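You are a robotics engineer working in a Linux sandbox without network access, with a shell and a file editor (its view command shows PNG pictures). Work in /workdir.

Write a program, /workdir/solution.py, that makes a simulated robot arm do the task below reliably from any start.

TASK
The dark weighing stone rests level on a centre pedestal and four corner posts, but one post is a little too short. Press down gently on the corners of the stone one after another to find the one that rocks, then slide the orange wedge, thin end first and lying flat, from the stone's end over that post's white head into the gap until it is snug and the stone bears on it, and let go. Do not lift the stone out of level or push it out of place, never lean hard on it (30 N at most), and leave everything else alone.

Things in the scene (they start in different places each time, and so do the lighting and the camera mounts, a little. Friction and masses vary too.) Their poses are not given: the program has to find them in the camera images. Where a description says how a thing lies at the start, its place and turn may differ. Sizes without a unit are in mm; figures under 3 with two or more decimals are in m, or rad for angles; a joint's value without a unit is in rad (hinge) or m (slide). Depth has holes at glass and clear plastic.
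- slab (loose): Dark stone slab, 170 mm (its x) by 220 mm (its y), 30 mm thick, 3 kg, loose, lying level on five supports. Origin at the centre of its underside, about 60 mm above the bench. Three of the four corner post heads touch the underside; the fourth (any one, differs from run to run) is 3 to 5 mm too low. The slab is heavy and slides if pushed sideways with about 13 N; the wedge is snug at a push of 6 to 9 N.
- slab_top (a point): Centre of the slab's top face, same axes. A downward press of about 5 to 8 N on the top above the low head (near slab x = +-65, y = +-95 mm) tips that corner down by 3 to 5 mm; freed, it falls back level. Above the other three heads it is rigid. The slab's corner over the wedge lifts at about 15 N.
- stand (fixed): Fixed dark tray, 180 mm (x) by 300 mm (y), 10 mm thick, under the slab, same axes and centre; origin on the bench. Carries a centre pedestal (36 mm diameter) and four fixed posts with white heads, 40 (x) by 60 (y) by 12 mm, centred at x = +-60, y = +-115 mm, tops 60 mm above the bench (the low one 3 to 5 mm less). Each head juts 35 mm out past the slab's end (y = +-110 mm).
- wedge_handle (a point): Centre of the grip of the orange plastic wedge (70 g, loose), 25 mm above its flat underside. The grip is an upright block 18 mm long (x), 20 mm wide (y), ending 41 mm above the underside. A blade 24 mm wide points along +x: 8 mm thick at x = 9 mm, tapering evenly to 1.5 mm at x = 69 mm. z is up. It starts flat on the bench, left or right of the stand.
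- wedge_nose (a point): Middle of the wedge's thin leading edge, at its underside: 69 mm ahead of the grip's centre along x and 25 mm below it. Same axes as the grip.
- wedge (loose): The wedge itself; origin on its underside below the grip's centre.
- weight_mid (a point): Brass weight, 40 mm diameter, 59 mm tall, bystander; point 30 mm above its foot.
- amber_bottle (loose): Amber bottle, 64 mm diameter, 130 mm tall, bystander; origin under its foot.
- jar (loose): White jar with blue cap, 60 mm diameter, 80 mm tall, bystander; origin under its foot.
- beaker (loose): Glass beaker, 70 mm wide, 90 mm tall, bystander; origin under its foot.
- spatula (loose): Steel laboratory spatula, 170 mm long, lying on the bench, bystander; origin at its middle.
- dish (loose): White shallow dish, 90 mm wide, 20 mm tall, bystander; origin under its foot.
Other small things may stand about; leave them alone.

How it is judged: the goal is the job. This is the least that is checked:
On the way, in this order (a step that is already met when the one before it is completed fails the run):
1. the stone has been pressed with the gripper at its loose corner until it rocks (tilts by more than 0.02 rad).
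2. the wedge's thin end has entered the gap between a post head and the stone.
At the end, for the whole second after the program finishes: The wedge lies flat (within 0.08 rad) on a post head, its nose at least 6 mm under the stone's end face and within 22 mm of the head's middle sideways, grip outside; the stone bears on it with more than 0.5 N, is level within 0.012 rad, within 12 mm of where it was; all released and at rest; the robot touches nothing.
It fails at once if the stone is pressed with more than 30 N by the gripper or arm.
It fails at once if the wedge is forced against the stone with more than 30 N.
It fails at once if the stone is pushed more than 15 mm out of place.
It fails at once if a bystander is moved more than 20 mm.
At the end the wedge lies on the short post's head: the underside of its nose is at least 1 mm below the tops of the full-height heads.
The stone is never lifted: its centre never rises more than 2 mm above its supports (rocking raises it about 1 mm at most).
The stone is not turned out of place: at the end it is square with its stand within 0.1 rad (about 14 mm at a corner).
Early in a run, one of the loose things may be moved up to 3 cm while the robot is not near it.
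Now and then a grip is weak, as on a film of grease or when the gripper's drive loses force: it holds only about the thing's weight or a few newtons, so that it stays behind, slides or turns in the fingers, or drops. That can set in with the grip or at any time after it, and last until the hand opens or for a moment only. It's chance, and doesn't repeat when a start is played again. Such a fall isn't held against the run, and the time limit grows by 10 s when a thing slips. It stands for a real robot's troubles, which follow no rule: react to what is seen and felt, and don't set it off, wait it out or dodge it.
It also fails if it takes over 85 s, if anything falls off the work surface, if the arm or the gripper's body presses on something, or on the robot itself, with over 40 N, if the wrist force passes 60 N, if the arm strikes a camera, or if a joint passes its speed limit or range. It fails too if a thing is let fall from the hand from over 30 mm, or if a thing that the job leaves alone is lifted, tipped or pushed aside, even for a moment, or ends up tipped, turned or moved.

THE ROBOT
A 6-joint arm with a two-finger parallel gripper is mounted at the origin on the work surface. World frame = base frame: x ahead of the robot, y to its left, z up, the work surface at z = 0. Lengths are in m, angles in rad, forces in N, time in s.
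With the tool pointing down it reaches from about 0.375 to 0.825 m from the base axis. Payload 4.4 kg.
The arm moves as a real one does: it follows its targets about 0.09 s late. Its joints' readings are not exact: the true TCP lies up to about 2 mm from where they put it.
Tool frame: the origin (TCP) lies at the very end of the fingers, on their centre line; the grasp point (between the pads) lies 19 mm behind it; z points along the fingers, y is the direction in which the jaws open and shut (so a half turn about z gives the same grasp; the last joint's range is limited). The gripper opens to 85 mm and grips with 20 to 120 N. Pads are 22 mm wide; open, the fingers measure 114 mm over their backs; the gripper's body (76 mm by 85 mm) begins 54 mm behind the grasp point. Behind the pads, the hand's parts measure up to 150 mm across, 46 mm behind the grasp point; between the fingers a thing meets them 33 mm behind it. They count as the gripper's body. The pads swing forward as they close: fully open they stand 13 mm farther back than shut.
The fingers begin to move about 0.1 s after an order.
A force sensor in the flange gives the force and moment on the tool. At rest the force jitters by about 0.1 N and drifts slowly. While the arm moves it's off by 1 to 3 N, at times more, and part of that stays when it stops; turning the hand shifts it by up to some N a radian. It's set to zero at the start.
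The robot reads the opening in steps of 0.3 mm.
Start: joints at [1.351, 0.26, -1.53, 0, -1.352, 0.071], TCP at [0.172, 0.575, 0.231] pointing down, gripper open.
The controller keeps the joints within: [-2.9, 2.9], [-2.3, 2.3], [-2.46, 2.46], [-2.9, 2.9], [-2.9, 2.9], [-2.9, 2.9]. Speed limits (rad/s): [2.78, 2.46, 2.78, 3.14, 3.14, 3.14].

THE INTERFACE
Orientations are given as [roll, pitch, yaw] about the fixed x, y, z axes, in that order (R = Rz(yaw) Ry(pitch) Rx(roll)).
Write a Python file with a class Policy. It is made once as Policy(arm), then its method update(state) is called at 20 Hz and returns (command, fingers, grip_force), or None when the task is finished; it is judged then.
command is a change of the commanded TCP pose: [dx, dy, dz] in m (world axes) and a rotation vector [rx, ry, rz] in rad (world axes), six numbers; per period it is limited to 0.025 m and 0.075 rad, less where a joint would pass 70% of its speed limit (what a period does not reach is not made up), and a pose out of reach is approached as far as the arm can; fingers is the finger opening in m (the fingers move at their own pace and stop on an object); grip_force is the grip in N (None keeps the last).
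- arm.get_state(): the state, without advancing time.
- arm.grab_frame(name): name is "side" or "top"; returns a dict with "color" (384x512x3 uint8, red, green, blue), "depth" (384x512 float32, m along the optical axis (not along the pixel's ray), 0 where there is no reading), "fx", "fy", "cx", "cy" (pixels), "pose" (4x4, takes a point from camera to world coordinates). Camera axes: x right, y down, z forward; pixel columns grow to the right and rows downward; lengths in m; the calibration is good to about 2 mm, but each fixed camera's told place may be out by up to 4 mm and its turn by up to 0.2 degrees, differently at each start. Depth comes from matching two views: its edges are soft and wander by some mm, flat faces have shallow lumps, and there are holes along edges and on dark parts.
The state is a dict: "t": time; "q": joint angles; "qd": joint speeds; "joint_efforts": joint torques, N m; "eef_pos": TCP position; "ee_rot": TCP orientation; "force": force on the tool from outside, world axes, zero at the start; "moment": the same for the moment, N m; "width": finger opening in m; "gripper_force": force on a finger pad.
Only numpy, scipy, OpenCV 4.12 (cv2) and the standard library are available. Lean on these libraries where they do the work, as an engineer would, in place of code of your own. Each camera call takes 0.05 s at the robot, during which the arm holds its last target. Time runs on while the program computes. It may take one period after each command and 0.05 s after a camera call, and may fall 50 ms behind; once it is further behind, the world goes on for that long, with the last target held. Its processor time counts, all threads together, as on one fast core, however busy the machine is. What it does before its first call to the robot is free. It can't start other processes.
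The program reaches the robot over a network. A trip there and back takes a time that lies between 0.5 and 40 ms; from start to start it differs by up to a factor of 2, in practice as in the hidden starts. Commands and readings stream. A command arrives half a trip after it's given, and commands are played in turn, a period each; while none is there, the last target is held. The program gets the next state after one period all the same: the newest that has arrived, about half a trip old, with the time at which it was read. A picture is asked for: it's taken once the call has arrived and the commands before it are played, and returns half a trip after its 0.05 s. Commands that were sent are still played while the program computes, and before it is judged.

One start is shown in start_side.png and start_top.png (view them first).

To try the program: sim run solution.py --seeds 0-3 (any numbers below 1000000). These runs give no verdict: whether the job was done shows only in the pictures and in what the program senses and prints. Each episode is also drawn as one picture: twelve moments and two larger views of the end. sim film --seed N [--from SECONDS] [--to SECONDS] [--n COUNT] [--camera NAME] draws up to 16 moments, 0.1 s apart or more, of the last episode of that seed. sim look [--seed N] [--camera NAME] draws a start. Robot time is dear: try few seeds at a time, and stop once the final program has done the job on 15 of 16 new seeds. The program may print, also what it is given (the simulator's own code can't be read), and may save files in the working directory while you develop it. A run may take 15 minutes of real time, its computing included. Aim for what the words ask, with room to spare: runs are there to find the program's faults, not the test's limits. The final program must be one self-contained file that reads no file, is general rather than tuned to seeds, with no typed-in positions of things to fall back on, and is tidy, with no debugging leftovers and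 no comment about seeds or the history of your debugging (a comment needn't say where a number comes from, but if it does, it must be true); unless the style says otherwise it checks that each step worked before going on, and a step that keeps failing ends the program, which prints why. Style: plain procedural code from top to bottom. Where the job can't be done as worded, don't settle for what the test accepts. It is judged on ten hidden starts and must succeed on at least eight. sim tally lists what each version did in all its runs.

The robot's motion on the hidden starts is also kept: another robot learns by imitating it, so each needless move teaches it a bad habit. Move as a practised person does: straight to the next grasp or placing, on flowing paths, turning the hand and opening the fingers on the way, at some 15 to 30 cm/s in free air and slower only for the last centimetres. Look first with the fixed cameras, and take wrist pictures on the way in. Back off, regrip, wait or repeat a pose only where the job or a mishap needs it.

View /workdir/start_side.png

View /workdir/start_top.png

```bash
cd /workdir; ls -la; sim --help; sim run --help; sim look --help; sim film --help; nproc; python3 -c "import matplotlib; print(matplotlib.__version__)"
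```

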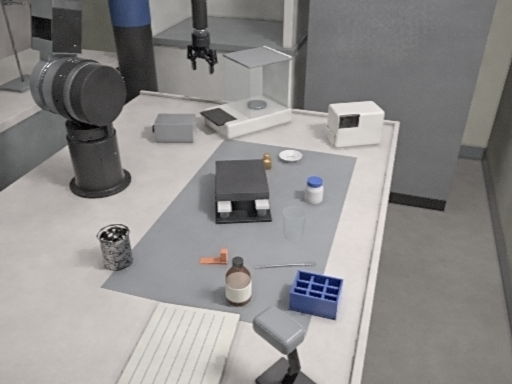

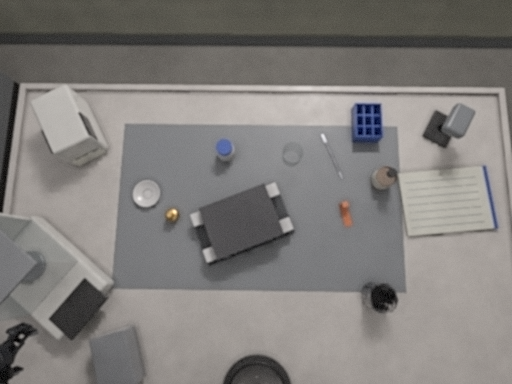

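```text
total 492
drwxr-xr-x  3 agent agent   4096 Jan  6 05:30 .
drwxr-xr-x 23 root  root    4096 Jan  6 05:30 ..
drwxr-xr-x  2 agent agent   4096 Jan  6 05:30 pics
-rw-r--r--  1 agent agent 242493 Jan  1  1970 start_side.png
-rw-r--r--  1 agent agent 245149 Jan  1  1970 start_top.png
usage: sim [-h] {run,look,film,tally} ...

positional arguments:
  {run,look,film,tally}

options:
  -h, --help            show this help message and exit
usage: sim run [-h] [--seeds SEEDS] [--film] program

positional arguments:
  program

options:
  -h, --help     show this help message and exit
  --seeds SEEDS
  --film
usage: sim look [-h] [--seed SEED] [--camera CAMERA]

options:
  -h, --help       show this help message and exit
  --seed SEED
  --camera CAMERA
usage: sim film [-h] [--seed SEED] [--from START] [--to STOP] [--n N]
                [--camera CAMERA]

options:
  -h, --help       show this help message and exit
  --seed SEED
  --from START
  --to STOP
  --n N
  --camera CAMERA
4
Traceback (most recent call last):
  File "<string>", line 1, in <module>
    import matplotlib; print(matplotlib.__version__)
    ^^^^^^^^^^^^^^^^^
ModuleNotFoundError: No module named 'matplotlib'
```

```bash
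cd /workdir; mkdir -p data; cat > cap.py <<'E'
import numpy as np, pickle, time, os
class Policy:
    def __init__(s, arm):
        s.arm=arm
    def update(s, st):
        fr={n:[s.arm.grab_frame(n) for _ in range(2)] for n in ('top','side')}
        print(st)
        k=len(os.listdir('/workdir/data'))
        name='/workdir/data/f_%d.pkl'%int(fr['top'][0]['color'].sum())
        pickle.dump(fr,open(name,'wb')); print(name)
        for n in fr: print(n,{k:v for k,v in fr[n][0].items() if k not in('color','depth')})
        return None
E
time sim run cap.py --seeds 0-7; ls data pics; sim tally
```

```text
seed 0: ran (1.52 s)
  peaks (forces smoothed over 0.04 s; joint_speed as a share of its limit): {'wrist_N': 0.05, 'joint_speed': 0.0}
  printed:
    {'t': 0.0, 'q': array([ 1.35119215e+00,  2.60501583e-01, -1.53043323e+00,  7.95206027e-05,
           -1.35170028e+00,  7.12795764e-02]), 'qd': array([ 0.00167365, -0.00101403, -0.00338654, -0.00164621, -0.00275938,
           -0.00012813]), 'joint_efforts': array([-4.55405651e-03, -5.63535159e+01,  3.60120075e+01, -1.30410910e+00,
            2.87908427e-03,  1.71060248e-03]), 'eef_pos': array([0.17195268, 0.57450174, 0.23073167]), 'ee_rot': array([-3.14158939e+00,  1.04532173e-03,  1.27999525e+00]), 'force': array([0., 0., 0.]), 'moment': array([-7.17702453e-05, -1.00983028e-03,  6.10856838e-04]), 'gripper_force': 0.0, 'width': 0.085255}
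    /workdir/data/f_79658111.pkl
    top {'fx': 369.1466542251547, 'fy': 369.1466542251547, 'cx': 260.11327894743124, 'cy': 190.93795590916682, 'pose': array([[-0.00586217, -0.98004238,  0.19870223,  0.39300854],
           [-0.99998114,  0.00538156, -0.00295869, -0.0076499 ],
           [ 0.00183031, -0.19871583, -0.98005544,  1.19948123],
           [ 0.        ,  0.        ,  0.        ,  1.        ]])}
    side {'fx': 483.57404308512247, 'fy': 483.57404308512247, 'cx': 260.87874850750376, 'cy': 192.57881426714994, 'pose': array([[ 0.96184328,  0.14987911, -0.22889682,  0.97803097],
           [ 0.2734112 , -0.49537774,  0.82452848, -1.28985463],
           [ 0.01018921, -0.85565013, -0.51745438,  0.88703256],
           [ 0.        ,  0.        ,  0.        ,  1.        ]])}
seed 1: ran (1.52 s)
  peaks (forces smoothed over 0.04 s; joint_speed as a share of its limit): {'wrist_N': 0.05, 'joint_speed': 0.0}
  printed:
    {'t': 0.0, 'q': array([ 1.35120169e+00,  2.60510322e-01, -1.53044653e+00,  7.00285501e-05,
           -1.35169759e+00,  7.13047996e-02]), 'qd': array([-0.00062271,  0.00060474, -0.00289677, -0.00040237,  0.00363066,
            0.00276934]), 'joint_efforts': array([-3.60686452e-03, -5.63592436e+01,  3.60141693e+01, -1.30346043e+00,
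            7.70576386e-03,  4.03096382e-03]), 'eef_pos': array([0.17194915, 0.57449656, 0.23072036]), 'ee_rot': array([3.14158528e+00, 1.06395790e-03, 1.27998163e+00]), 'force': array([0., 0., 0.]), 'moment': array([0.01170451, 0.00780255, 0.00441039]), 'gripper_force': 0.0, 'width': 0.085255}
    /workdir/data/f_82505908.pkl
    top {'fx': 369.1466542251547, 'fy': 369.1466542251547, 'cx': 260.11327894743124, 'cy': 190.93795590916682, 'pose': array([[-4.11541803e-02, -9.77586088e-01,  2.06474634e-01,
             3.77976074e-01],
           [-9.99119951e-01,  4.19404217e-02, -5.69512136e-04,
             2.16767522e-03],
           [-8.10288609e-03, -2.06316364e-01, -9.78451788e-01,
             1.22212862e+00],
           [ 0.00000000e+00,  0.00000000e+00,  0.00000000e+00,
             1.00000000e+00]])}
    side {'fx': 483.57404308512247, 'fy': 483.57404308512247, 'cx': 260.87874850750376, 'cy': 192.57881426714994, 'pose': array([[ 0.96665643,  0.11508814, -0.22875764,  0.97754187],
           [ 0.25501841, -0.5137829 ,  0.81914146, -1.27531782],
           [-0.0232583 , -0.85016578, -0.52600114,  0.90121055],
           [ 0.        ,  0.        ,  0.        ,  1.        ]])}
seed 2: ran (1.52 s)
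  peaks (forces smoothed over 0.04 s; joint_speed as a share of its limit): {'wrist_N': 0.05, 'joint_speed': 0.0}
  printed:
    {'t': 0.0, 'q': array([ 1.35121452e+00,  2.60510649e-01, -1.53044040e+00,  7.86313439e-05,
           -1.35170796e+00,  7.13124501e-02]), 'qd': array([-0.00103681, -0.00146855,  0.00205061,  0.00093396,  0.00202162,
           -0.00256987]), 'joint_efforts': array([-4.53836529e-03, -5.63630938e+01,  3.60118368e+01, -1.30419617e+00,
            3.27541941e-03, -3.18289199e-03]), 'eef_pos': array([0.17193856, 0.57449844, 0.23072271]), 'ee_rot': array([-3.14159199e+00,  1.06911191e-03,  1.27998494e+00]), 'force': array([0., 0., 0.]), 'moment': array([-0.00017968,  0.00170041,  0.00128227]), 'gripper_force': 0.0, 'width': 0.085255}
    /workdir/data/f_67698786.pkl
    top {'fx': 369.1466542251547, 'fy': 369.1466542251547, 'cx': 260.11327894743124, 'cy': 190.93795590916682, 'pose': array([[-0.11027693, -0.97332825,  0.20117433,  0.38765218],
           [-0.99389706,  0.10743127, -0.02504312,  0.02007944],
           [ 0.00276276, -0.20270825, -0.97923528,  1.22520352],
           [ 0.        ,  0.        ,  0.        ,  1.        ]])}
    side {'fx': 483.57404308512247, 'fy': 483.57404308512247, 'cx': 260.87874850750376, 'cy': 192.57881426714994, 'pose': array([[ 0.9627325 ,  0.15648163, -0.22058931,  0.97326201],
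           [ 0.27020353, -0.52130992,  0.80946033, -1.27261867],
           [ 0.01167028, -0.83889777, -0.54416389,  0.92261346],
           [ 0.        ,  0.        ,  0.        ,  1.        ]])}
seed 3: ran (1.51 s)
  peaks (forces smoothed over 0.04 s; joint_speed as a share of its limit): {'wrist_N': 0.05, 'joint_speed': 0.0}
  printed:
    {'t': 0.0, 'q': array([ 1.35120527e+00,  2.60508933e-01, -1.53044992e+00,  7.75476439e-05,
           -1.35168475e+00,  7.12997750e-02]), 'qd': array([-0.00158368,  0.00167853,  0.00030232,  0.00159499, -0.00064652,
           -0.00179005]), 'joint_efforts': array([-8.19414093e-03, -5.63695625e+01,  3.60108527e+01, -1.29929583e+00,
            5.33657826e-03, -6.62935235e-04]), 'eef_pos': array([0.17194515, 0.57450081, 0.23071902]), 'ee_rot': array([-3.14159193e+00,  1.05367495e-03,  1.27998860e+00]), 'force': array([0., 0., 0.]), 'moment': array([-0.00921431,  0.00144321,  0.0070243 ]), 'gripper_force': 0.0, 'width': 0.085255}
    /workdir/data/f_73814244.pkl
    top {'fx': 369.1466542251547, 'fy': 369.1466542251547, 'cx': 260.11327894743124, 'cy': 190.93795590916682, 'pose': array([[ 0.02301394, -0.98479736,  0.17217585,  0.40091462],
           [-0.99970777, -0.02139499,  0.01125294,  0.00315668],
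           [-0.00739816, -0.17238451, -0.98500195,  1.22653577],
           [ 0.        ,  0.        ,  0.        ,  1.        ]])}
    side {'fx': 483.57404308512247, 'fy': 483.57404308512247, 'cx': 260.87874850750376, 'cy': 192.57881426714994, 'pose': array([[ 0.96214577,  0.14852362, -0.22850877,  0.95762206],
           [ 0.2724309 , -0.50092668,  0.8214949 , -1.26791752],
           [ 0.00754526, -0.85265069, -0.52242691,  0.88678474],
           [ 0.        ,  0.        ,  0.        ,  1.        ]])}
seed 4: ran (1.52 s)
  peaks (forces smoothed over 0.04 s; joint_speed as a share of its limit): {'wrist_N': 0.05, 'joint_speed': 0.0}
  printed:
    {'t': 0.0, 'q': array([ 1.35120393e+00,  2.60510724e-01, -1.53044309e+00,  8.51939671e-05,
           -1.35169560e+00,  7.12991250e-02]), 'qd': array([-0.00034983,  0.0008057 , -0.00100562, -0.00174642, -0.00152318,
            0.00066178]), 'joint_efforts': array([-5.30010879e-03, -5.63664828e+01,  3.60108332e+01, -1.30246403e+00,
           -6.30836344e-04, -2.42676096e-03]), 'eef_pos': array([0.17194304, 0.57450019, 0.2307209 ]), 'ee_rot': array([-3.14158490e+00,  1.05999564e-03,  1.27998625e+00]), 'force': array([0., 0., 0.]), 'moment': array([ 0.00163455, -0.00305715,  0.01430594]), 'gripper_force': 0.0, 'width': 0.085255}
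    /workdir/data/f_77161570.pkl
    top {'fx': 369.1466542251547, 'fy': 369.1466542251547, 'cx': 260.11327894743124, 'cy': 190.93795590916682, 'pose': array([[ 0.09216141, -0.97388386,  0.20750062,  0.378622  ],
           [-0.99573618, -0.09096748,  0.01530935, -0.01064485],
           [ 0.00396628, -0.20802681, -0.97811508,  1.22639161],
           [ 0.        ,  0.        ,  0.        ,  1.        ]])}
    side {'fx': 483.57404308512247, 'fy': 483.57404308512247, 'cx': 260.87874850750376, 'cy': 192.57881426714994, 'pose': array([[ 0.9544196 ,  0.15804401, -0.25319029,  0.99326748],
           [ 0.29845473, -0.49731839,  0.81461598, -1.30177234],
           [ 0.00282898, -0.85305129, -0.5218194 ,  0.91569754],
           [ 0.        ,  0.        ,  0.        ,  1.        ]])}
seed 5: ran (1.52 s)
  peaks (forces smoothed over 0.04 s; joint_speed as a share of its limit): {'wrist_N': 0.05, 'joint_speed': 0.0}
  printed:
    {'t': 0.0, 'q': array([ 1.35120599e+00,  2.60500612e-01, -1.53044557e+00,  6.30054019e-05,
           -1.35169379e+00,  7.12871428e-02]), 'qd': array([ 0.00091543,  0.00352397, -0.00168003, -0.00322802,  0.00103294,
           -0.00018034]), 'joint_efforts': array([-4.86806187e-03, -5.63744882e+01,  3.60064582e+01, -1.30045084e+00,
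           -1.80315468e-03,  1.99696826e-03]), 'eef_pos': array([0.17194978, 0.57449974, 0.23072709]), 'ee_rot': array([3.14157949e+00, 1.04903563e-03, 1.28000512e+00]), 'force': array([0., 0., 0.]), 'moment': array([-0.01376791, -0.00484233, -0.00117459]), 'gripper_force': 0.0, 'width': 0.085255}
    /workdir/data/f_69438538.pkl
    top {'fx': 369.1466542251547, 'fy': 369.1466542251547, 'cx': 260.11327894743124, 'cy': 190.93795590916682, 'pose': array([[-0.01465981, -0.98083055,  0.19431038,  0.38689089],
           [-0.99975858,  0.01119749, -0.01890499,  0.01466352],
           [ 0.01636681, -0.19454061, -0.98075791,  1.21347684],
           [ 0.        ,  0.        ,  0.        ,  1.        ]])}
    side {'fx': 483.57404308512247, 'fy': 483.57404308512247, 'cx': 260.87874850750376, 'cy': 192.57881426714994, 'pose': array([[ 0.96723687,  0.11364479, -0.22701915,  0.96166731],
           [ 0.25299184, -0.50601487,  0.82458722, -1.27843276],
           [-0.02116503, -0.85500515, -0.51818745,  0.90554586],
           [ 0.        ,  0.        ,  0.        ,  1.        ]])}
seed 6: ran (1.51 s)
  peaks (forces smoothed over 0.04 s; joint_speed as a share of its limit): {'wrist_N': 0.05, 'joint_speed': 0.0}
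  printed:
    {'t': 0.0, 'q': array([ 1.35119129e+00,  2.60499046e-01, -1.53044591e+00,  7.34566122e-05,
           -1.35171113e+00,  7.13108041e-02]), 'qd': array([-0.00178207,  0.00288239,  0.00018355, -0.00200862, -0.00105436,
            0.00090952]), 'joint_efforts': array([-6.65833156e-03, -5.63669438e+01,  3.60115478e+01, -1.29837077e+00,
            7.45564795e-03,  1.91658903e-03]), 'eef_pos': array([0.17195318, 0.57449171, 0.23072721]), 'ee_rot': array([3.14158849e+00, 1.06584321e-03, 1.27996449e+00]), 'force': array([0., 0., 0.]), 'moment': array([ 0.00170291, -0.0092137 ,  0.00635319]), 'gripper_force': 0.0, 'width': 0.085255}
    /workdir/data/f_72849741.pkl
    top {'fx': 369.1466542251547, 'fy': 369.1466542251547, 'cx': 260.11327894743124, 'cy': 190.93795590916682, 'pose': array([[ 1.18064367e-02, -9.83212550e-01,  1.82081548e-01,
             4.14941885e-01],
           [-9.99927014e-01, -1.20759760e-02, -3.71680613e-04,
            -1.18335366e-02],
           [ 2.56425344e-03, -1.82063870e-01, -9.83283363e-01,
             1.21445510e+00],
           [ 0.00000000e+00,  0.00000000e+00,  0.00000000e+00,
             1.00000000e+00]])}
    side {'fx': 483.57404308512247, 'fy': 483.57404308512247, 'cx': 260.87874850750376, 'cy': 192.57881426714994, 'pose': array([[ 0.95531982,  0.17262805, -0.23992417,  0.97900368],
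           [ 0.29443698, -0.48466804,  0.82365269, -1.29116945],
           [ 0.02590198, -0.85749428, -0.51384106,  0.89871887],
           [ 0.        ,  0.        ,  0.        ,  1.        ]])}
seed 7: ran (1.52 s)
  peaks (forces smoothed over 0.04 s; joint_speed as a share of its limit): {'wrist_N': 0.05, 'joint_speed': 0.0}
  printed:
    {'t': 0.0, 'q': array([ 1.35119479e+00,  2.60511049e-01, -1.53044794e+00,  5.93433407e-05,
           -1.35169552e+00,  7.12902309e-02]), 'qd': array([-1.31109224e-03,  1.44798853e-04,  1.14368559e-04,  3.48971701e-05,
            2.76300186e-03, -2.04763498e-03]), 'joint_efforts': array([-5.41352576e-03, -5.63620192e+01,  3.60080075e+01, -1.29420523e+00,
           -7.14293036e-05, -6.11092571e-03]), 'eef_pos': array([0.17195686, 0.57449469, 0.23071988]), 'ee_rot': array([3.14157489e+00, 1.06329207e-03, 1.27999162e+00]), 'force': array([0., 0., 0.]), 'moment': array([ 0.01085766, -0.00378452, -0.01002492]), 'gripper_force': 0.0, 'width': 0.085255}
    /workdir/data/f_76097870.pkl
    top {'fx': 369.1466542251547, 'fy': 369.1466542251547, 'cx': 260.11327894743124, 'cy': 190.93795590916682, 'pose': array([[ 0.11127916, -0.97150727,  0.20926199,  0.37527517],
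           [-0.99376671, -0.11019797,  0.01685637, -0.00620241],
           [ 0.00668416, -0.20983337, -0.97771431,  1.20562703],
           [ 0.        ,  0.        ,  0.        ,  1.        ]])}
    side {'fx': 483.57404308512247, 'fy': 483.57404308512247, 'cx': 260.87874850750376, 'cy': 192.57881426714994, 'pose': array([[ 0.96734884,  0.1125967 , -0.22706431,  0.96007966],
           [ 0.25220892, -0.51615422,  0.8185203 , -1.29522811],
           [-0.02503751, -0.84906231, -0.52769908,  0.90624797],
           [ 0.        ,  0.        ,  0.        ,  1.        ]])}
8 run
data:
f_67698786.pkl
f_69438538.pkl
f_72849741.pkl
f_73814244.pkl
f_76097870.pkl
f_77161570.pkl
f_79658111.pkl
f_82505908.pkl

pics:
version 1, cap.py: 8 runs, on seeds 0-7; peak wrist force 0 N, highest fall 0 mm, largest shift of a thing to be left alone 0 mm
The program as it stands hasn't run.

real	0m11.475s
user	0m0.032s
sys	0m0.000s
```

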